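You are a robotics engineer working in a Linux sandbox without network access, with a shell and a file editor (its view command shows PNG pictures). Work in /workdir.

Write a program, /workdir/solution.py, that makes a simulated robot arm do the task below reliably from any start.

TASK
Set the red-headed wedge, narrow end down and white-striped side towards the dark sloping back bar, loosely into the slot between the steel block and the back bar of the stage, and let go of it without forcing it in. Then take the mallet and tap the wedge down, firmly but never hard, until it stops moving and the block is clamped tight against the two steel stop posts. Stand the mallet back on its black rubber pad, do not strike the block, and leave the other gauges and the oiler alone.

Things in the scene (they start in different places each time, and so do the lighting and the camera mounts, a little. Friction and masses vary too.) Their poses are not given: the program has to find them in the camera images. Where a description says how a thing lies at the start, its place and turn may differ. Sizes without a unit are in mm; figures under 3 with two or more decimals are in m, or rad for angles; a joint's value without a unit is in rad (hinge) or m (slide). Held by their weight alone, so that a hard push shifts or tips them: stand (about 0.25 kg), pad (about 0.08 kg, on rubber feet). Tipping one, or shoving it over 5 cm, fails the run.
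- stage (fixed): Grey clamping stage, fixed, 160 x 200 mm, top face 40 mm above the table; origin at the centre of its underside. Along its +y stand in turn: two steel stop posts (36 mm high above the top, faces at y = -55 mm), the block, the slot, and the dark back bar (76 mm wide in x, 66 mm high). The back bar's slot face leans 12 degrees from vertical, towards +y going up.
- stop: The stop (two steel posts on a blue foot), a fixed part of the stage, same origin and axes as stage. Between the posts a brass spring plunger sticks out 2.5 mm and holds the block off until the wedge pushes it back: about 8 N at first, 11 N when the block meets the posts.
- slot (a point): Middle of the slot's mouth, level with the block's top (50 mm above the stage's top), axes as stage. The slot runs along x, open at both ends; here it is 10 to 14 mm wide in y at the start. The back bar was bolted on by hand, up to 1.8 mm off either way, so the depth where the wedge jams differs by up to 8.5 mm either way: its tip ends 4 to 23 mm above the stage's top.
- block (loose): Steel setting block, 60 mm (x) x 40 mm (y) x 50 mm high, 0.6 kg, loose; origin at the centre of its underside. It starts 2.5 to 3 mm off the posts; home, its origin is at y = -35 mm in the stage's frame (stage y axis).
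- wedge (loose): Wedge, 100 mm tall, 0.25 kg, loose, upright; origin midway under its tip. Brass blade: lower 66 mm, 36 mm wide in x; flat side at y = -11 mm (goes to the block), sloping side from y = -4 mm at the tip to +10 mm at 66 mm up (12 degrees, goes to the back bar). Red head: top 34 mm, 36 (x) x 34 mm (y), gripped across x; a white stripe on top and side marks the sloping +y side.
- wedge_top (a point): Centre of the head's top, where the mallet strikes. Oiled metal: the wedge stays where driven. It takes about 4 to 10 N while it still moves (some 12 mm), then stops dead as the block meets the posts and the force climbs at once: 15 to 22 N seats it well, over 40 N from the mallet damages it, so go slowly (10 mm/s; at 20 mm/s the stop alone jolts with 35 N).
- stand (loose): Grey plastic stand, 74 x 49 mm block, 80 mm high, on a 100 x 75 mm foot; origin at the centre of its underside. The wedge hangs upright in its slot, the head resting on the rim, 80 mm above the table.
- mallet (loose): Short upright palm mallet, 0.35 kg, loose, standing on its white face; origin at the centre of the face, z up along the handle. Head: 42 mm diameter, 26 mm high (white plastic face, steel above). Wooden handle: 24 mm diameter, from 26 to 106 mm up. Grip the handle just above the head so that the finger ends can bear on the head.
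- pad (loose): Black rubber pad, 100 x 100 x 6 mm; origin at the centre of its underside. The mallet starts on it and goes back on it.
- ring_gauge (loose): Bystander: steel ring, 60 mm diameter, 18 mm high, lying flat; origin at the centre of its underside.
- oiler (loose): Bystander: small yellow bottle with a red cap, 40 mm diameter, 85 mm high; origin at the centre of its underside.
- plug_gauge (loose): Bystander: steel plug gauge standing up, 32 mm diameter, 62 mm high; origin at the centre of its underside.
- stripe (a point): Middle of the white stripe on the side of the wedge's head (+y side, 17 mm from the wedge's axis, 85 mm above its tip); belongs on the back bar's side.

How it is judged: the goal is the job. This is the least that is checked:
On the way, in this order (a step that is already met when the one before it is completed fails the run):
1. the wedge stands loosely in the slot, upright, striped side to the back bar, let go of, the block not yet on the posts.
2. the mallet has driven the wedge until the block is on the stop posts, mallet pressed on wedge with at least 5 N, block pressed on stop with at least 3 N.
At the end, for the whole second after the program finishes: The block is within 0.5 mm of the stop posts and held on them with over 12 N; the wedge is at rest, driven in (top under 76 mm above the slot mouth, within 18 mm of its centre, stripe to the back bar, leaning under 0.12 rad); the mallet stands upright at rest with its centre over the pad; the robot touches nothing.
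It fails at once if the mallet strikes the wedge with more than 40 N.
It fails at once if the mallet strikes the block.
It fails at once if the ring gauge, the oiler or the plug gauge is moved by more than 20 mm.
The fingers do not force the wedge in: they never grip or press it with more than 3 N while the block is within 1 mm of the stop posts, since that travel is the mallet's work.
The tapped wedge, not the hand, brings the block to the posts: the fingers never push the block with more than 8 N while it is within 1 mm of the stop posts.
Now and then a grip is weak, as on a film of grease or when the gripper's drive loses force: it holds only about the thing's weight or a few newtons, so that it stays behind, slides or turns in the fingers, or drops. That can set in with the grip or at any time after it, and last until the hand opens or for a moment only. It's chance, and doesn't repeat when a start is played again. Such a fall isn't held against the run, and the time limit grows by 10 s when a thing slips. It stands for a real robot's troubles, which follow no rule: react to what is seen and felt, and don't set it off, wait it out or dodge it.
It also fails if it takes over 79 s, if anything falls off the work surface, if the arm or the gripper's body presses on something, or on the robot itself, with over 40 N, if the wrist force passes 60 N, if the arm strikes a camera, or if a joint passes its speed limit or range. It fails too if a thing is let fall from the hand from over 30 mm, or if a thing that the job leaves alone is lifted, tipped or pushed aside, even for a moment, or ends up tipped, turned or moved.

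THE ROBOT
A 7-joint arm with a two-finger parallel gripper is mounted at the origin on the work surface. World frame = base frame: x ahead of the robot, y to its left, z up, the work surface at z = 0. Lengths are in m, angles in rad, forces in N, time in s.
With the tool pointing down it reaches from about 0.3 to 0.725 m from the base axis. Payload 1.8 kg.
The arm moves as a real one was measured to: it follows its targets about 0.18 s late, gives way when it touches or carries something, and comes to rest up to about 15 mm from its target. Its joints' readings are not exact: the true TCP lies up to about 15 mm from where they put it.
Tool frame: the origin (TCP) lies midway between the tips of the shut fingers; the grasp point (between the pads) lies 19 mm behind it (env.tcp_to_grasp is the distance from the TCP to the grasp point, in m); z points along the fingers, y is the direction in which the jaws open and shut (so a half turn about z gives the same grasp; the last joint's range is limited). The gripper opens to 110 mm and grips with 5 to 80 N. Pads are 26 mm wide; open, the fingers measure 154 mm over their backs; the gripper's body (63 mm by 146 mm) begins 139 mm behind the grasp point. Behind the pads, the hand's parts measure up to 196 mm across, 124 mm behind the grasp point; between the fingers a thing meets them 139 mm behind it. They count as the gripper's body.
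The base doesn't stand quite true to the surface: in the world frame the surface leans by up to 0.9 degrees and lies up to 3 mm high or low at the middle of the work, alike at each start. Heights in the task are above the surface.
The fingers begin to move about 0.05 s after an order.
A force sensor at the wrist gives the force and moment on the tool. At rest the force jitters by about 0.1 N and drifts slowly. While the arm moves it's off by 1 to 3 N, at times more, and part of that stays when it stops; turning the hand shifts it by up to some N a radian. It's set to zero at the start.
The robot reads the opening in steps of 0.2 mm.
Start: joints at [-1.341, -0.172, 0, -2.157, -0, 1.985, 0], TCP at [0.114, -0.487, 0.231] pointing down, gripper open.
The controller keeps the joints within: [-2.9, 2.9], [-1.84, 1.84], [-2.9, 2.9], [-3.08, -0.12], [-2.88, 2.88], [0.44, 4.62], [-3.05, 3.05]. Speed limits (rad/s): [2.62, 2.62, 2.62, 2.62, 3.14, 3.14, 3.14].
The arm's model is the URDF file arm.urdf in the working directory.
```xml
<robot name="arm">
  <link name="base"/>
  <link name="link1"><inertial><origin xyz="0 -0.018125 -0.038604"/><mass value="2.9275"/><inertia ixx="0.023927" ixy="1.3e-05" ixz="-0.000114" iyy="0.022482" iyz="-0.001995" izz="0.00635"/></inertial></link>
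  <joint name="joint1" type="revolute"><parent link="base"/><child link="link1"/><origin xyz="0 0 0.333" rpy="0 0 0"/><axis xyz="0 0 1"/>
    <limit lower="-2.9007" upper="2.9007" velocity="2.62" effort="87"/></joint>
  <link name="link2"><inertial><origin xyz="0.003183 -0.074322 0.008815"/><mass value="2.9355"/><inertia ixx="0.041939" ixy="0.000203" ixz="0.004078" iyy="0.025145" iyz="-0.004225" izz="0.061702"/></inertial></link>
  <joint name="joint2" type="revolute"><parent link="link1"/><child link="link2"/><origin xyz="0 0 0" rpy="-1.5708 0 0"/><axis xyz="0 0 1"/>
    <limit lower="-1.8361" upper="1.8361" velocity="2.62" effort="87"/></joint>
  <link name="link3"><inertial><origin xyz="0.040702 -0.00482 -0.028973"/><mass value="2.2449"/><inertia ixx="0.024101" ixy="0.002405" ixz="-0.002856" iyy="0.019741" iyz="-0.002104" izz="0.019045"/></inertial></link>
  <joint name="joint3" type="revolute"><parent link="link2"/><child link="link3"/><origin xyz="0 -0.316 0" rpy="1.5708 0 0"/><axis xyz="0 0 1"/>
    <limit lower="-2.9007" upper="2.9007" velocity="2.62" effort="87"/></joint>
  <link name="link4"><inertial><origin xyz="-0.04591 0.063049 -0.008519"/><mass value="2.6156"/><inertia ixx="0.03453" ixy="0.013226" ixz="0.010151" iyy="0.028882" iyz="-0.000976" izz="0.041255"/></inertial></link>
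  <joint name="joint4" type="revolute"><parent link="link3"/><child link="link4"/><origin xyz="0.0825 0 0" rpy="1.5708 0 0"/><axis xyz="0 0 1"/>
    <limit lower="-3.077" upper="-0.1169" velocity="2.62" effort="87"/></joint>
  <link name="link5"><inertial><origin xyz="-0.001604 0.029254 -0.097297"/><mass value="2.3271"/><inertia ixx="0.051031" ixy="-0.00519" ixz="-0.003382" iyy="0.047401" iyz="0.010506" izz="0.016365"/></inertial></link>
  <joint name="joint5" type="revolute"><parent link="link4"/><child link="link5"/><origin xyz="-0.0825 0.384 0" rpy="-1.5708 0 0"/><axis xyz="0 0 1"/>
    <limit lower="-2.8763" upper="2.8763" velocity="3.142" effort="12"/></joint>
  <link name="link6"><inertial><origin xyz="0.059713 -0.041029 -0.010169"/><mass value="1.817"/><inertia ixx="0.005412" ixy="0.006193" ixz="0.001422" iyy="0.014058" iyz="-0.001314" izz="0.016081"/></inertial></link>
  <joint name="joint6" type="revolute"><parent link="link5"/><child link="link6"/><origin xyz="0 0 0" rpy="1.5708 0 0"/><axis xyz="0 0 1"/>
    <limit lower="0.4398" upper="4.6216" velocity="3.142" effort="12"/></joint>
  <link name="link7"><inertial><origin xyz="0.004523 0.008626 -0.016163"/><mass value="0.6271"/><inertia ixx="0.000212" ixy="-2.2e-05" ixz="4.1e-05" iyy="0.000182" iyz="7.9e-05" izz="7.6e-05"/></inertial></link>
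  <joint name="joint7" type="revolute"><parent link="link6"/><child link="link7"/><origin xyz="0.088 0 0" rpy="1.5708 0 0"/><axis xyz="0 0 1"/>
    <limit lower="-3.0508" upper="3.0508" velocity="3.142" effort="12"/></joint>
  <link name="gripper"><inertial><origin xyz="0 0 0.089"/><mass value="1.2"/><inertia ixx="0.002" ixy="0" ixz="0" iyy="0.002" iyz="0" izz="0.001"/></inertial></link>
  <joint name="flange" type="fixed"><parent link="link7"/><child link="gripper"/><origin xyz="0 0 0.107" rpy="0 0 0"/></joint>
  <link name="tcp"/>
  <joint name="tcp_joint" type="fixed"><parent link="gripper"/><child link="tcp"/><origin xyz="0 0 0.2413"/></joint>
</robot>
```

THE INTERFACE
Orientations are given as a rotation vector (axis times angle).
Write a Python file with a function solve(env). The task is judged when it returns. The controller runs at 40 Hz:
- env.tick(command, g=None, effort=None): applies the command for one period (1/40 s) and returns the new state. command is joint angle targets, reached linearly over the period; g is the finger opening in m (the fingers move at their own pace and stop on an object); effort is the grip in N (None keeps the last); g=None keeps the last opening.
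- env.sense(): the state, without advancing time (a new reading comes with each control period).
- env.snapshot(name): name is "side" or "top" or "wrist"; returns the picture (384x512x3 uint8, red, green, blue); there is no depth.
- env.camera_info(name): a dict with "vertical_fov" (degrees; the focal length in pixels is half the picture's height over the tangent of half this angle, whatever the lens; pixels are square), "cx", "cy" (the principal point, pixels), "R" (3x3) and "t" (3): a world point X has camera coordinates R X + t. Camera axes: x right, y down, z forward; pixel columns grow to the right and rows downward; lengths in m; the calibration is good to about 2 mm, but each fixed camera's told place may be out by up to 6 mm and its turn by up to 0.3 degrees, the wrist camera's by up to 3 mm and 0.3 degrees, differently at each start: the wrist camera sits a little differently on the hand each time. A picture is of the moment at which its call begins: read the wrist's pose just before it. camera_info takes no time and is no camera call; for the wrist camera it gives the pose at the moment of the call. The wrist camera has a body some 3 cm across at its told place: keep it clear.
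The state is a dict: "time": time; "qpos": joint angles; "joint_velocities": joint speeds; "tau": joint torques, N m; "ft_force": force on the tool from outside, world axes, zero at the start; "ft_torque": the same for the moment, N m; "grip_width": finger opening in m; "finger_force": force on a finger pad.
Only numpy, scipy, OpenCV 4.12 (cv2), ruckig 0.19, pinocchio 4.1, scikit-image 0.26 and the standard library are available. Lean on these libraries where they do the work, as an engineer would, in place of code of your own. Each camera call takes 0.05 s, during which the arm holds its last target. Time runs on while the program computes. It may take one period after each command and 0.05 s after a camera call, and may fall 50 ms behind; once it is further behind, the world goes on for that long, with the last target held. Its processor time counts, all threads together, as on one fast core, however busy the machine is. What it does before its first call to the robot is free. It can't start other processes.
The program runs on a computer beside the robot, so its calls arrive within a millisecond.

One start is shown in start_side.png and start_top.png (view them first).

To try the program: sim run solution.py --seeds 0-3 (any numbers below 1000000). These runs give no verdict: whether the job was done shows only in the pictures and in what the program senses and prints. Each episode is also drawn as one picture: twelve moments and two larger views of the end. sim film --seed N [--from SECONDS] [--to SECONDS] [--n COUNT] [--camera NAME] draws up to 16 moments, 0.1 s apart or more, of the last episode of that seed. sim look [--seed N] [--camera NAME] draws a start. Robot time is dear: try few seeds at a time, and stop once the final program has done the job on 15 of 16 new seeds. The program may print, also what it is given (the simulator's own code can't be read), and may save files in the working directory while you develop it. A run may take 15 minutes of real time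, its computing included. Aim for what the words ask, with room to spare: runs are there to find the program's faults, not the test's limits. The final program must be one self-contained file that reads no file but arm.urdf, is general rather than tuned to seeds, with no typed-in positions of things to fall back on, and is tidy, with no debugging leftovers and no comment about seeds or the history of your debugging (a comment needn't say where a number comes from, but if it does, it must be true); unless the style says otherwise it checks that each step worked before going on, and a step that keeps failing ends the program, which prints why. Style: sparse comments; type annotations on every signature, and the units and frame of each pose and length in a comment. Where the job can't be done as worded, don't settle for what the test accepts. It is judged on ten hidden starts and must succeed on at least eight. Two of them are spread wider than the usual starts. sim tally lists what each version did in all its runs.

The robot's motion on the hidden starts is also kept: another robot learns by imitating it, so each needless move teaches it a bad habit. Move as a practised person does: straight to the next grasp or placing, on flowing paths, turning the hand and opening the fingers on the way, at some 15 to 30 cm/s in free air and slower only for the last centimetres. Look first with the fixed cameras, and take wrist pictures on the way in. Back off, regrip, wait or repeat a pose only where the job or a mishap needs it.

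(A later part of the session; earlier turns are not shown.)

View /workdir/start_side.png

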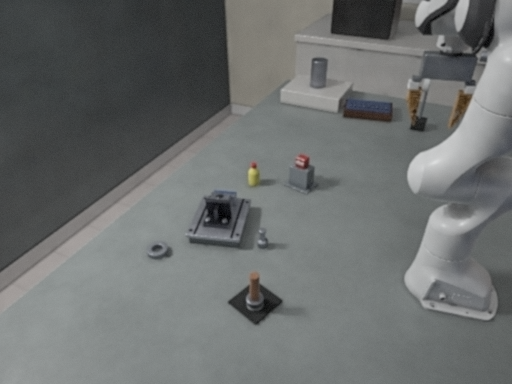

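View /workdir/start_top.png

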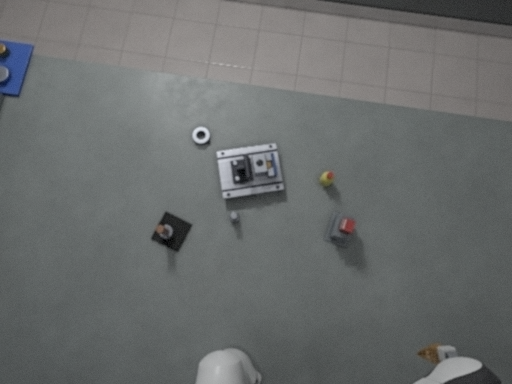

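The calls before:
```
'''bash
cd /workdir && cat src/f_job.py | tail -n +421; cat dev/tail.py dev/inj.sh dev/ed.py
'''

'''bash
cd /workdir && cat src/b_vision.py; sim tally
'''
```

```text
            self.arm.path[-1], [self.arm.place, over_start, start, over_start, over_end, end])

    def grip(self, thing: Thing, flip: bool, share: float) -> None:
        """Go to the thing and close the fingers on it, as grasp_place says."""
        arm, lying, seen = self.arm, lean_of(thing.pose) > UPRIGHT, []
        creep = 0.012 * lying  # m of slow descent, in case the fingers meet the table

        def goal() -> Array:
            return self.grasp_place(thing, thing.pose, flip, share) + np.r_[creep * Z, 0, 0, 0]

        def look(picture: Picture) -> None:
            seen.append(self.scene.see(thing, picture))

        away = goal() - arm.place
        just_let_go = np.hypot(*away[:2]) < 0.006 and arm.place[2] < apply(thing.pose, 0.1 * Z)[2]
        self.lost = thing
        room = 0.028 if thing is self.scene.wedge and not lying else 0.018
        self.travel(goal, look, thing.width + room, 0.025 * lying)
        if not (any(seen[-3:]) or just_let_go):
            raise Mishap(f"the {thing.name} is not where it was expected")
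        if lying and self.lower(goal()[2] - creep, 0.025, 3.0):
            arm.height.aim(arm.tool[2, 3] + 2 * MM, 0.03)
        arm.opening, arm.effort = 0.0, thing.effort
        widths = deque(maxlen=4)
        for period in range(40):
            arm.tick()
            widths.append(arm.width)
            if period > 5 and np.ptp(widths) < 0.5 * MM:
                break
        if not -7 * MM < arm.width - thing.width < 3 * MM:
            arm.opening = thing.width + 0.025
            raise Mishap(f"the fingers shut to {arm.width / MM:.0f} mm on the {thing.name}")
        self.held, self.lost = thing, None
        self.in_hand, arm.load = self.squared(thing, thing.pose, arm.tool), thing.weight

    def lift(self, thing: Thing, by: float, height: float) -> None:
        """Raise the held thing by m, making for a TCP height; put it back if the grip is weak."""
        arm = self.arm
        start, at = arm.tool[2, 3], arm.tool @ self.in_hand
        arm.height.aim(height, 0.25)
        while arm.place[2] < start + by and arm.height.time_left > 0:
            self.step()
            if self.weak_for > 0.11:
                arm.height.halt()
                while arm.height.time_left > 0:
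                    self.step()
                self.lower(start, 0.05, 3.0 + thing.weight)
                self.release(thing.width + 0.018)
                thing.pose = at
                raise Mishap(f"the grip on the {thing.name} was too weak")

    def take(self, thing: Thing, bound_for: Array) -> float:
        """Pick the thing up for a world point; returns the hand's yaw for setting it down."""
        plan = self.plan_grasp(thing, thing.pose)
        if plan is None:
            self.move_to_free_spot(thing)
            plan = self.plan_grasp(thing, thing.pose)
        if plan is None:
            raise Mishap(f"the {thing.name} lies where the hand cannot stand it up")
        self.grip(thing, plan.flip, plan.share)
        self.lift(thing, 0.06, self.scene.headroom(self.arm.place, bound_for) + self.hang() + 0.025)
        return plan.yaw

    def move_to_free_spot(self, thing: Thing) -> None:
        """Take a lying thing from straight above and lay it where it can be stood up."""
        arm, scene, at = self.arm, self.scene, thing.pose
        middle, heading = apply(at, 0.05 * Z), np.arctan2(at[1, 2], at[0, 2])
        rest = min(thing.rests, key=lambda rest: np.abs(rest[2, :3] - at[2, :3]).sum())
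        rest = pose(turn=-np.arctan2(rest[1, 2], rest[0, 2]) * Z) @ rest
        spots = [pose((radius * np.cos(bearing), radius * np.sin(bearing), scene.stage[2, 3]),
                      (bearing + np.pi + turn) * Z) @ pose(-0.05 * X) @ rest
                 for radius, bearing, turn in product(
                     (0.44, 0.5, 0.56, 0.62), np.arange(-0.9, 0.91, 0.12), (0.0, 0.9, -0.9))]
        spots = [spot for spot in spots
                 if scene.clearance(apply(spot, np.outer((0, 0.035, 0.07, 0.1), Z)), thing) > 0.045]
        spots.sort(key=lambda spot: np.linalg.norm(apply(spot, 0.05 * Z) - middle)
                   + 0.05 * abs(wrap(np.arctan2(spot[1, 2], spot[0, 2]) - heading)))
        for spot, flip in product(spots[:20], (False, True)):
            start, end = (self.grasp_place(thing, where, flip, 0.0) for where in (at, spot))
            if (self.room(start, thing) > -0.008 and self.can_carry(start, end)
                    and self.plan_grasp(thing, spot)):
                break
        else:
            self.lost = thing
            raise Mishap(f"the {thing.name} lies where the hand cannot get at it")
        self.grip(thing, flip, 0.0)
        self.lift(thing, 0.06, scene.headroom(start, end) + self.hang() + 0.025)
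        end[2] += 0.02
        self.travel(end.copy, lambda picture: None, end_speed=0.02)
        if not self.lower(end[2] - 0.04, 0.02, 2.5):
            raise Mishap(f"the {thing.name} does not meet the table")
        self.release(thing.width + 0.02)
        self.find(thing)

    def find(self, thing: Thing) -> None:
        """Look for a thing that has got away: where it last stood, then below the hand, then all over."""
        arm, scene = self.arm, self.scene
        arm.opening = 0.11 if arm.place[2] > 0.13 else 0.07
        self.rise(max(arm.place[2], scene.headroom(arm.place, arm.place) + 0.03))
        for _ in range(4):
            while arm.level.time_left > 0 or arm.width < arm.opening - 0.01:
                self.step()
            picture = self.wrist_picture()
            if lean_of(thing.pose) < UPRIGHT and scene.see(thing, picture):
                return
            if thing is scene.wedge and scene.see_in_slot(picture, scene.slot_pose(0.062)):
                return
            arm.opening = 0.11
            fit = scene.locate(thing, picture)
            centred = np.hypot(*(apply(fit.pose, thing.middle * Z) - arm.place[:3])[:2]) < 0.12
            if fit.good(0.55, 50) and centred:
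                thing.pose = fit.pose
                return
            if not fit.good(0.55, 50):
                fit = max((scene.locate(thing, self.fixed_picture(name)) for name in ("top", "side")),
                          key=lambda fit: fit.support)
            spot = np.append(apply(fit.pose, thing.middle * Z)[:2], 0.2)
            view = make_place(spot, self.grip_yaw(spot))
            view[:3] -= 0.04 * tool_pose(view)[:3, 0]
            self.travel(view.copy, lambda picture: None)
        raise Mishap(f"the {thing.name} cannot be found")

    # ---- the steps

    def set_wedge(self) -> None:
        arm, scene, wedge = self.arm, self.scene, self.scene.wedge
        if scene.set_wedge is not None:
            return
        if self.held is None:
            self.take(wedge, scene.stage[:3, 3])
        seen, give = [], 0.0

        def look(picture: Picture) -> None:
            seen.append(scene.see_stage(picture))

        def place_at(height: float) -> Array:
            at = scene.stage @ pose(give * Y) @ scene.slot_pose(height)
            return place_of(at @ inverse(self.in_hand))

        def tip_height(tool: Array) -> float:
            return (inverse(scene.stage) @ tool @ self.in_hand)[2, 3]

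        def follow() -> None:
            nonlocal give
            height = tip_height(tool_pose(arm.place))
            if height < MOUTH - 2 * MM:
                push = arm.force(3) @ scene.stage[:3, 1]
                give += 3 * MM * DT * (push - np.clip(push, -0.8, 0.8))
                give = np.clip(give, -2 * MM, 2 * MM)
            place = place_at(height)
            place[3] = arm.place[3] + wrap(place[3] - arm.place[3])
            arm.level.aim(np.delete(place, 2), 0.03)
            self.step(look if height > MOUTH + MM else None, 0.2)

        self.travel(lambda: place_at(MOUTH + 7 * MM), look, end_speed=0.02)
        if not any(seen):
            raise Mishap("the stage is not where it was expected")
        touched = self.lower(place_at(0.044)[2], 0.02, 2.3, follow)
        if touched and tip_height(arm.tool) > SEATED:
            arm.height.aim(arm.tool[2, 3], 0.03)
            look(self.wrist_picture())
        if not touched or tip_height(arm.tool) > SEATED + 3 * MM:
            self.rise(place_at(MOUTH + 0.03)[2], 0.1)
            raise Mishap("the wedge does not go into the slot")
        guess = scene.slot_pose(min(tip_height(arm.tool), SEATED - 6 * MM))
        self.release(0.07)
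        top = apply(scene.stage @ guess, WEDGE_TOP * Z)[2]
        self.rise(top + 0.025, until=top - 0.008)
        if not scene.see_in_slot(self.wrist_picture(), guess):
            self.lost = wedge
            raise Mishap("the wedge does not stand well in the slot")

    def drive_wedge(self) -> None:
        arm, scene, mallet = self.arm, self.scene, self.scene.mallet
        if self.clamped:
            return
        if lean_of(self.in_hand @ DOWN if self.held else mallet.pose) > UPRIGHT:
            self.return_mallet()
        if self.held is None:
            self.take(mallet, scene.stage[:3, 3])

        def goal() -> Array:
            point = apply(scene.stage @ scene.set_wedge, (WEDGE_TOP + 6.5 * MM) * Z)
            return self.standing_place(point, self.grip_yaw(point), self.in_hand)

        self.travel(goal, scene.see_stage, end_speed=TAP_SPEED)
        slack = max(0.0, self.in_hand[2, 3] - HEAD_TOP)  # m that the fingers could slide down
        if not self.lower(goal()[2] - 0.026, TAP_SPEED, 1.5):
            raise Mishap("the mallet does not meet the wedge")
        heights, force = [arm.tool[2, 3]], 0.0
        arm.pressing = True
        arm.height.aim(heights[0] - slack - 0.04, TAP_SPEED)
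        while arm.height.time_left > 0 and heights[0] - heights[-1] < slack + 0.02:
            self.step()
            heights.append(arm.tool[2, 3])
            force, still = arm.force()[2] - self.unloaded, np.ptp(heights[-8:]) < 0.5 * MM
            if force > (SEAT_FORCE if still else TOP_FORCE):
                break
        arm.height.halt()
        seen = scene.see_stage(self.wrist_picture(), tilt_known=True)
        self.clamped = force > SEAT_FORCE and seen and scene.block[1, 3] < HOME
        mallet.pose = arm.tool @ self.in_hand
        scene.set_wedge[2, 3] = (inverse(scene.stage) @ mallet.pose)[2, 3] - WEDGE_TOP
        scene.wedge.pose = scene.stage @ scene.set_wedge
        print("driven", arm.time, force, heights[0] - heights[-1], scene.block[:3, 3], scene.set_wedge[:3, 3])
        self.rise(heights[-1] + 0.025, until=heights[-1])
        arm.pressing = False
        self.lift(mallet, 0.008, heights[-1] + 0.025)
        if not self.clamped:
            raise Mishap("the block is not seen clamped on the posts")

    def return_mallet(self) -> None:
        arm, scene = self.arm, self.scene
        if self.held is None and scene.on_pad():
            return
        yaw = arm.place[3] if self.held else self.take(scene.mallet, scene.pad[:3, 3])

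        def goal() -> Array:
            point = apply(scene.pad, (PAD_TOP + 5 * MM) * Z)
            upright = lean_of(self.in_hand @ DOWN) < UPRIGHT
            return self.standing_place(point, self.grip_yaw(point) if upright else yaw, self.in_hand)

        self.travel(goal, scene.see_pad, end_speed=0.014)
        if not self.lower(goal()[2] - 0.025, 0.014, 2.5):
            raise Mishap("the mallet does not meet its pad")
        self.release(0.06)
        self.rise(apply(scene.mallet.pose, HANDLE_TOP * Z)[2] + 0.02, 0.2)
        if not (scene.see(scene.mallet, self.wrist_picture()) and scene.on_pad()):
            self.lost = scene.mallet
            raise Mishap("the mallet does not stand on its pad")

    def attempt(self, action: Callable[[], None], tries: int = 5) -> None:
        for left in reversed(range(tries)):
            try:
                if self.lost:
                    self.find(self.lost)
                    self.lost = None
                return action()
            except Mishap as mishap:
                self.back_off()
                if not left:
                    raise
                print(f"{self.arm.time:.1f} s: {mishap}; trying again")

    def back_off(self) -> None:
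        """Come to a stop, and rise off whatever the hand presses on."""
        arm = self.arm
        arm.level.halt()
        arm.height.halt()
        if arm.pressing or np.linalg.norm(arm.force()) > 8:
            arm.level.aim(np.delete(np.r_[arm.tool[:3, 3], arm.place[3:]], 2), FAST)
            arm.height.aim(arm.tool[2, 3] + 0.02, 0.1)
        while arm.height.time_left > 0:
            arm.tick()
        arm.pressing = False

    def run(self) -> None:
        self.calibrate_mount()
        for action in (self.set_wedge, self.drive_wedge, self.return_mallet):
            self.attempt(action)


def solve(env: Any) -> None:
    try:
        Job(env).run()
        print("Done: the block is clamped and the mallet is back on its pad.")
    except Mishap as mishap:
        print(f"Gave up: {mishap}.")


import pickle as _pk, traceback as _tb
_solve = solve
_L = dict(ticks=[], pics=[], fits=[])
_fit = Picture.fit
def _logged(self, shape, guess, *a, **k):
    r = _fit(self, shape, guess, *a, **k)
    _L['fits'].append(dict(t=_L.get('t', 0), rgb=self.rgb, focal=self.focal, centre=self.centre, camera=self.camera, screens=[(s.solids, p) for s, p in self.screens], edges=shape.edges, solids=shape.solids, guess=guess, pose=r.pose, support=r.support, count=r.count, args=a))
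    return r
Picture.fit = _logged
_pinit = Picture.__init__
def _pic(self, rgb, *a):
    _pinit(self, rgb, *a); self.rgb = rgb
Picture.__init__ = _pic
_held = Job.see_held
def _h(self, *a):
    b = self.in_hand; _held(self, *a); _L.setdefault('held', []).append((_L['t'], self.in_hand))
    if np.abs(b - self.in_hand)[:3, 3].max() > .003: print('  moved in hand %.2f' % _L['t'], b[:3, 3] * 1e3, self.in_hand[:3, 3] * 1e3, self.in_hand[:3, 2])
Job.see_held = _h
_slot = Scene.see_in_slot
def _s(self, p, g):
    r = _slot(self, p, g); f = _L['fits'][-1]; at = inverse(self.stage) @ f['pose']
    print('in slot %.2f' % _L['t'], r, round(f['support'], 2), g[:3, 3] * 1e3, at[:3, 3] * 1e3, pin.log3(at[:3, :3]), 'block', self.block[:2, 3] * 1e3); return r
Scene.see_in_slot = _s
_low = Job.lower
def _l(self, lowest, *a):
    z = self.arm.place[2]; r = _low(self, lowest, *a); print('lower %.2f' % _L['t'], r, 'went %.1f' % ((z - self.arm.tool[2, 3]) * 1e3), 'base %.1f' % self.unloaded, 'in hand', self.in_hand[:3, 3] * 1e3, self.in_hand[:3, 2]); return r
Job.lower = _l
_init = Arm.__init__
def _arm(self, *a):
    _init(self, *a); _L['arm'] = self
Arm.__init__ = _arm
class _Env:
    def __init__(s, e): s.e = e
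    def __getattr__(s, n): return getattr(s.e, n)
    def tick(s, c, g=None, effort=None):
        st = s.e.tick(c, g=g, effort=effort); a = _L['arm']; _L['t'] = st['time']
        _L['ticks'].append((np.array(c), st, a.place, a.kin.error(st['qpos'], a.kin.forward(a.path[1])), g)); return st
    def snapshot(s, n):
        i = s.e.camera_info(n); st = s.e.sense(); im = s.e.snapshot(n); _L['pics'].append((n, i, st, im)); return im
def solve(env):
    np.set_printoptions(precision=4, suppress=True, linewidth=170)
    try:
        _solve(_Env(env))
    finally:
        _L.pop('arm', None)
        print('weak', [(round(a[1]['time'], 2), round(b[1]['finger_force'])) for z, a, b in zip(_L['ticks'], _L['ticks'][1:], _L['ticks'][4:]) if b[4] == 0 and z[1]['finger_force'] > 38 and a[1]['finger_force'] < z[1]['finger_force'] - 1.5 and z[1]['finger_force'] in [x for x in [z[1]['finger_force']] if abs(x - 40) < 1 or x > 59]])
        import time, os
        name = '%d_%d' % (time.time() % 1e6, os.getpid())
        _pk.dump(_L, open('/workdir/data/run_%s.pkl' % name, 'wb')); print('log', name)
# usage: inj.sh seed "plan"
cd /workdir; f=dev/inj_$1.py; (cat solution.py dev/tail.py dev/inject.py; echo "PLAN=$2") > $f; sim run $f --seeds $1 > dev/out_$1.txt 2>&1
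def sub(fn,a,b):
    fn='/workdir/src/'+fn; s=open(fn).read(); assert s.count(a)==1,(s.count(a),a); open(fn,'w').write(s.replace(a,b))
def between(fn,a,b,new):
    fn='/workdir/src/'+fn; s=open(fn).read(); i=s.index(a); j=s.index(b,i); open(fn,'w').write(s[:i]+new+s[j:])
```

```text
# ---------------------------------------------------------------- edge models and their fitting

DARK, RED, WARM, EITHER = range(4)  # colour channels; EITHER is darkness, falling or rising


@dataclass
class Shape:
    """A thing's edges and its convex solids (bounding planes), in m in its own frame.

    An edge sample is a row: point, tangent, direction in which its colour channel falls, the
    normals of the two faces that meet there (opposite ones for a flat marking), channel.
    """

    edges: Array = field(default_factory=lambda: np.zeros((0, 16)))
    solids: list[Array] = field(default_factory=list)

    def __add__(self, other: Shape) -> Shape:
        return Shape(np.vstack([self.edges, other.edges]), self.solids + other.solids)

    def above(self, height: float) -> Shape:
        """The shape with only its edges above a height, m in its own frame."""
        return Shape(self.edges[self.edges[:, 2] > height], self.solids)

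    def distance(self, points: Array) -> float:
        """Roughly how near points (m, own frame) come to the solids; negative inside."""
        return min((points @ planes[:, :3].T + planes[:, 3]).max(1).min() for planes in self.solids)


def edge(start: Sequence[float], end: Sequence[float], falls: Array, faces: Sequence[Array],
         channel: int) -> Shape:
    """Samples along a straight edge; its ends in mm in the thing's frame."""
    line = np.subtract(end, start, dtype=float)
    count = int(np.clip(round(np.linalg.norm(line) / 3), 1, 24))
    points = start + np.outer((np.arange(count) + 0.5) / count, line)
    rest = np.concatenate([unit(line), falls, *faces, [channel]])
    return Shape(np.hstack([points * MM, np.tile(rest, (count, 1))]))


def mark(corners: Array, channel: int, sign: int = 1, sides: Iterable[int] | None = None) -> Shape:
    """Border of a flat convex patch (mm, thing's frame); sign -1: its channel is low inside."""
    normal = unit(np.cross(corners[1] - corners[0], corners[2] - corners[1]))
    shape = Shape()
    for i in range(len(corners)) if sides is None else sides:
        start, end = corners[i], corners[(i + 1) % len(corners)]
        shape += edge(start, end, sign * unit(np.cross(end - start, normal)),
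                      (normal, -normal), channel)
    return shape


def solid(bottom: Array, top: Array, channel: int | None = None) -> Shape:
    """Convex prism between two rings of corners (mm, thing's frame), outlined in the channel."""
    corners = np.vstack([bottom, top])
    planes = np.unique(ConvexHull(corners * MM).equations.round(7), axis=0)
    shape = Shape(solids=[planes])
    if channel is None:
        return shape
    on_plane = np.abs(corners * MM @ planes[:, :3].T + planes[:, 3]) < 1e-6
    n = len(bottom)
    for i in range(n):
        for a, b in ((i, (i + 1) % n), (n + i, n + (i + 1) % n), (i, n + i)):
            faces = planes[on_plane[a] & on_plane[b], :3][:2]
            shape += edge(corners[a], corners[b], unit(faces.sum(0)), faces, channel)
    return shape


def rect(x0: float, x1: float, y0: float, y1: float, z: float) -> Array:
    """Level rectangle, mm in the thing's frame; its sides are numbered -y, +x, +y, -x."""
    return np.array([[x0, y0, z], [x1, y0, z], [x1, y1, z], [x0, y1, z]], float)


def circle(x: float, y: float, z: float, radius: float, count: int = 36) -> Array:
    """Level polygon whose sides touch the circle, mm in the thing's frame."""
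    angles, radius = turns(count), radius / np.cos(np.pi / count)
    return np.c_[x + radius * np.cos(angles), y + radius * np.sin(angles), np.full(count, z)]


def box(x: float, y0: float, y1: float, z0: float, z1: float, channel: int | None = None) -> Shape:
    """Box from -x to x, mm in the thing's frame."""
    return solid(rect(-x, x, y0, y1, z0), rect(-x, x, y0, y1, z1), channel)


def cylinder(radius: float, z0: float, z1: float, channel: int | None = None) -> Shape:
    """Cylinder about the thing's z axis, mm."""
    return solid(circle(0, 0, z0, radius), circle(0, 0, z1, radius), channel)


def hidden(points: Array, eye: Array, solids: Iterable[Array], margin: float) -> Array:
    """Which points the solids, grown by margin, hide from the eye; m, all in one frame."""
    result = np.zeros(len(points), bool)
    for planes in solids:
        at_point = points @ planes[:, :3].T + planes[:, 3] - margin
        at_eye = planes[:, :3] @ eye + planes[:, 3] - margin
        cross = at_point / (at_point - at_eye + 1e-12)
        enter = np.where(at_point > 0, np.where(at_eye < 0, cross, 2), 0).max(1)
        leave = np.where(at_eye > 0, np.where(at_point < 0, cross, -1), 1).min(1)
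        result |= enter < leave
    return result


@dataclass
class Fit:
    pose: Array  # the thing in the world
    support: float  # share of the edge samples in view that lie on an edge in the picture
    count: int  # how many do

    def good(self, support: float = 0.5, count: int = 35) -> bool:
        return self.support >= support and self.count >= count

    @property
    def merit(self) -> float:
        return self.support ** 2 * self.count


def within_reach(points: Array) -> Array:
    """Which points (m, world) lie over the part of the table in front of the arm."""
    radii = np.hypot(points[:, 0], points[:, 1])
    return (points[:, 0] > 0.15) & (radii > 0.25) & (radii < 0.86)


def told_pose(info: dict[str, Any]) -> Array:
    """A camera's pose in the world, from its camera_info."""
    return inverse(np.vstack([np.c_[info["R"], info["t"]], [0, 0, 0, 1]]))


class Picture:
    """A picture, the camera's pose in the world, and screens: (shape, world pose) in the way."""

    def __init__(self, rgb: Array, info: dict[str, Any], camera: Array) -> None:
        self.camera = camera
        self.size = np.array(rgb.shape[1::-1])
        self.focal = rgb.shape[0] / 2 / np.tan(np.radians(info["vertical_fov"]) / 2)
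        self.centre = np.array([info["cx"], info["cy"]])
        self.screens: list[tuple[Shape, Array]] = []
        red, green, blue = cv2.split(rgb.astype(np.float32))
        grey = 0.3 * red + 0.59 * green + 0.11 * blue
        redness = np.maximum(red - green - 0.7 * np.maximum(green - blue, 0), -15)
        channels = ((-grey, 0.7), (redness, 1.0), (red - blue, 1.0))
        self.channels = cv2.merge([cv2.GaussianBlur(c, (0, 0), blur) for c, blur in channels])
        self.channels /= max(float(np.median(grey[::8, ::8])), 1.0)

    def behind(self, *screens: tuple[Shape, Array]) -> Picture:
        """The same picture with more things known to be in the way."""
        picture = copy(self)
        picture.screens = self.screens + list(screens)
        return picture

    def pixels(self, points: Array) -> Array:
        """Where points (m, camera frame) appear."""
        return self.focal * points[..., :2] / np.maximum(points[..., 2:], 1e-3) + self.centre

    def project(self, points: Array) -> Array:
        """Where points (m, world) appear."""
        return self.pixels(apply(inverse(self.camera), points))

    def on_level(self, pixels: Array, height: float) -> Array:
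        """The points (m, world) at the given height that appear at the pixels."""
        rays = np.insert((pixels - self.centre) / self.focal, 2, 1, -1) @ self.camera[:3, :3].T
        depth = (height - self.camera[2, 3]) / np.minimum(rays[..., 2:], -1e-3)
        return self.camera[:3, 3] + depth * rays

    def shows(self, points: Array, margin: float = 1.2 * MM) -> Array:
        """Which points (m, world) are in the picture and margin m clear of every screen."""
        pixels = self.project(points)
        keep = ((pixels > 3) & (pixels < self.size - 4)).all(1)
        for screen, at in self.screens:
            local = inverse(at)
            keep &= ~hidden(apply(local, points), apply(local, self.camera[:3, 3]),
                            screen.solids, margin)
        return keep

    def in_view(self, shape: Shape, at: Array, stride: int = 1) -> Array:
        """The outline and marking samples that show when the shape is at this world pose."""
        eye, edges = apply(inverse(at), self.camera[:3, 3]), shape.edges[::stride]
        sight = unit(eye - edges[:, :3])
        first, second = (sight * edges[:, 9:12]).sum(1), (sight * edges[:, 12:15]).sum(1)
        edges = edges[np.where(first == -second, np.abs(first) > 0.48, first * second < 0)]
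        edges = edges[~hidden(edges[:, :3], eye, shape.solids, -0.3 * MM)]
        return edges[self.shows(apply(at, edges[:, :3]))]

    def trace(self, edges: Array, at: Array) -> tuple[Array, Array]:
        """The samples' pixels at a world pose, and the directions in which their channels fall."""
        seen = inverse(self.camera) @ at
        pixels = self.pixels(apply(seen, edges[:, :3]))
        along = unit(self.pixels(apply(seen, edges[:, :3] + MM * edges[:, 3:6])) - pixels)
        falls = self.pixels(apply(seen, edges[:, :3] + MM * edges[:, 6:9])) - pixels
        normals = along[:, ::-1] * [1, -1]
        return pixels, normals * np.where((normals * falls).sum(1) < 0, -1, 1)[:, None]

    def fall(self, edges: Array, where: Array, across: Array) -> Array:
        """How much sample i's channel falls over each pixel where[i], from -across[i] to +."""
        channel = edges[:, 15].astype(int)
        inner, outer = (cv2.remap(self.channels, (where + side).astype(np.float32), None,
                                  cv2.INTER_LINEAR, borderMode=cv2.BORDER_REPLICATE)
                        for side in (-across[:, None], across[:, None]))
        fall = (inner - outer)[np.arange(len(edges)), :, channel % EITHER]
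        return np.where(channel[:, None] == EITHER, 0.7 * np.abs(fall), fall)

    def slide(self, shape: Shape, at: Array, reach: int, stride: int = 2) -> tuple[float, Array]:
        """Best edge score within reach pixels of a world pose, and the pose moved level to it."""
        edges = self.in_view(shape, at, stride)
        if len(edges) < 12:
            return 0.0, at
        pixels, normals = self.trace(edges, at)
        steps = np.linspace(-reach, reach, 2 * min(reach, 12) + 1)
        shifts = np.stack(np.meshgrid(steps, steps), -1).reshape(-1, 2)
        fall = self.fall(edges, pixels[:, None] + shifts, max(1.0, reach / 12) * normals)
        scores = np.tanh(fall / 0.15).mean(0)
        middle = apply(at, edges[:, :3].mean(0))
        target = self.on_level(self.project(middle) + shifts[scores.argmax()], middle[2])
        return float(scores.max()), pose(target - middle) @ at

    def compare(self, shape: Shape, poses: Array) -> Array:
        """Edge scores of world poses that are all much like the first."""
        edges = self.in_view(shape, poses[0])
        if len(edges) < 6:
            return np.zeros(len(poses))
        points = np.einsum("pij,nj->npi", poses[:, :3, :3], edges[:, :3]) + poses[:, :3, 3]
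        fall = self.fall(edges, self.project(points), 1.5 * self.trace(edges, poses[0])[1])
        return np.tanh(fall / 0.15).mean(0)

    def find_edges(self, edges: Array, at: Array, reach: int) -> tuple[Array, Array, Array]:
        """For each sample: the edge's pixel within reach, its normal, and its distinctness."""
        pixels, normals = self.trace(edges, at)
        steps = np.arange(-reach - 0.5, reach + 0.6, 0.5)
        fall = self.fall(edges, pixels[:, None] + steps[:, None] * normals[:, None], 0.5 * normals)
        best = (fall * np.exp(-0.5 * (steps / reach) ** 2))[:, 1:-1].argmax(1) + 1
        before, peak, after = (fall[np.arange(len(edges)), best + i] for i in (-1, 0, 1))
        shift = (before - after) / np.minimum(2 * (before - 2 * peak + after), -1e-6)
        offset = steps[best] + 0.5 * np.clip(shift, -1.5, 1.5)
        distinct = np.clip((peak - 0.012) / 0.05, 0, 1) * (np.abs(shift) < 2)
        return pixels + offset[:, None] * normals, normals, distinct

    def fit(self, shape: Shape, guess: Array, spread: Sequence[float], search: int = 0,
            pivot: float = 0.0) -> Fit:
        """Refine a world pose on the picture's edges.

        spread: how far the guess may be out along (m) and about (rad) the thing's own axes,
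        turning about the point pivot m up its z axis. search: pixels to look around first.
        """
        at = self.slide(shape, guess, search)[1] if search else guess
        centre, stiffness = pose(Z * pivot), np.diag(np.array(spread) ** -2.0)
        for reach in (5, 3, 2, 2):
            edges = self.in_view(shape, at)
            if len(edges) < 6:
                return Fit(guess, 0.0, 0)
            found, normals, distinct = self.find_edges(edges, at, reach)
            sight = unit(apply(inverse(at), self.camera[:3, 3]) - edges[:, :3])
            trust = distinct * np.linalg.norm(np.cross(sight, edges[:, 3:6]), axis=1)
            trust *= np.where(edges[:, 15] == DARK, 1.0, 0.6)
            for _ in range(3):
                seen = inverse(self.camera) @ at
                points = apply(seen, edges[:, :3])
                error = ((found - self.pixels(points)) * normals).sum(1)
                slope = np.c_[normals, -(normals * points[:, :2]).sum(1) / points[:, 2]]
                slope = (slope * self.focal / points[:, 2:]) @ seen[:3, :3]
                jacobian = np.hstack([slope, np.cross(edges[:, :3] - Z * pivot, slope)])
                weighted = jacobian.T * trust / (1 + (error / (0.25 * reach)) ** 2)
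                off = inverse(guess @ centre) @ at @ centre
                drift = np.r_[off[:3, 3], pin.log3(off[:3, :3])]
                step = np.linalg.solve(weighted @ jacobian + stiffness,
                                       weighted @ error - stiffness @ drift)
                at = at @ centre @ pose(step[:3], step[3:]) @ inverse(centre)
        on_edge = (np.abs(error) < 0.9) & (distinct > 0.2)
        return Fit(at, float(on_edge.mean()), int(on_edge.sum()))

    def blobs(self, channel: int, size: float, count: int, share: float = 0.0) -> list[Array]:
        """Pixels of blobs about size m across in the arm's reach, share as strong as the best."""
        sigma = 0.4 * size * self.focal / self.camera[2, 3]
        image = np.ascontiguousarray(self.channels[..., channel])
        response = cv2.GaussianBlur(image, (0, 0), sigma) - cv2.blur(image, [int(7 * sigma) | 1] * 2)
        rows, columns = np.nonzero(response == cv2.dilate(response, np.ones((9, 9))))
        order = np.argsort(-response[rows, columns])[:80]
        pixels, strength = np.c_[columns, rows][order], response[rows, columns][order]
        spots = self.on_level(pixels, 0.05)
        keep = np.flatnonzero(within_reach(spots) & self.shows(spots))[:count]
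        return [pixels[i] for i in keep if strength[i] >= share * strength[keep[0]]]

    def clutter(self) -> Array:
        """Points (m, world) on the outlines of whatever else stands within the arm's reach."""
        contrast = cv2.morphologyEx(self.channels, cv2.MORPH_GRADIENT, np.ones((3, 3))).max(2)
        pixels = 2 * np.argwhere(contrast[::2, ::2] > 0.19)[:, ::-1]
        below = self.on_level(pixels, 0.0)
        return self.on_level(pixels[within_reach(below) & self.shows(below, 0.028)], 0.03)

    def search(self, shape: Shape, pixels: Iterable[Array], anchor: Array, rests: Sequence[Array],
               yaws: Array, reach: int) -> list[tuple[float, Array]]:
        """Scored world poses of a shape, best first, with its anchor near one of the pixels.

        anchor: m, thing's frame. rests: its possible poses at the world's origin, turned by yaws.
        """
        matches, stride = [], 1 + len(shape.edges) // 300
        for pixel, rest, yaw in product(pixels, rests, yaws):
            turned = pose(turn=yaw * Z) @ rest
            point = apply(turned, anchor)
            guess = pose(self.on_level(pixel, point[2]) - point) @ turned
            matches.append(self.slide(shape, guess, reach, stride))
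        return sorted(matches, key=lambda match: -match[0])


versions 1-4: 8 runs
version 5, dev_run.py: 2 runs, on seeds 0-1; peak wrist force 7 N, highest fall 0 mm, largest shift of a thing to be left alone 0 mm
version 6, dev_run.py: 2 runs, on seeds 0-1; peak wrist force 18 N, highest fall 0 mm, largest shift of a thing to be left alone 0 mm
version 7, dev_run.py: 12 runs, on seeds 2-13; peak wrist force 18 N, highest fall 1 mm, largest shift of a thing to be left alone 0 mm
version 8, dev_run.py: 2 runs, on seeds 10-11; peak wrist force 19 N, highest fall 0 mm, largest shift of a thing to be left alone 0 mm
version 9, dev/inj_1.py: 1 runs, on seeds 1; peak wrist force 4 N, highest fall 112 mm, largest shift of a thing to be left alone 0 mm
version 10, dev/inj_4.py: 1 runs, on seeds 4; peak wrist force 18 N, highest fall 0 mm, largest shift of a thing to be left alone 0 mm
version 11, dev/inj_3.py: 1 runs, on seeds 3; peak wrist force 18 N, highest fall 133 mm, largest shift of a thing to be left alone 0 mm
version 12, dev/inj_5.py: 1 runs, on seeds 5; peak wrist force 18 N, highest fall 94 mm, largest shift of a thing to be left alone 0 mm
version 13, dev/inj_15.py: 1 runs, on seeds 15; peak wrist force 4 N, highest fall 112 mm, largest shift of a thing to be left alone 0 mm
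version 14, dev/inj_16.py: 1 runs, on seeds 16; peak wrist force 18 N, highest fall 0 mm, largest shift of a thing to be left alone 0 mm
version 15, dev/inj_1.py: 1 runs, on seeds 1; peak wrist force 17 N, highest fall 100 mm, largest shift of a thing to be left alone 0 mm
version 16, dev/inj_14.py: 1 runs, on seeds 14; peak wrist force 18 N, highest fall 88 mm, largest shift of a thing to be left alone 0 mm
The program as it stands hasn't run.
```

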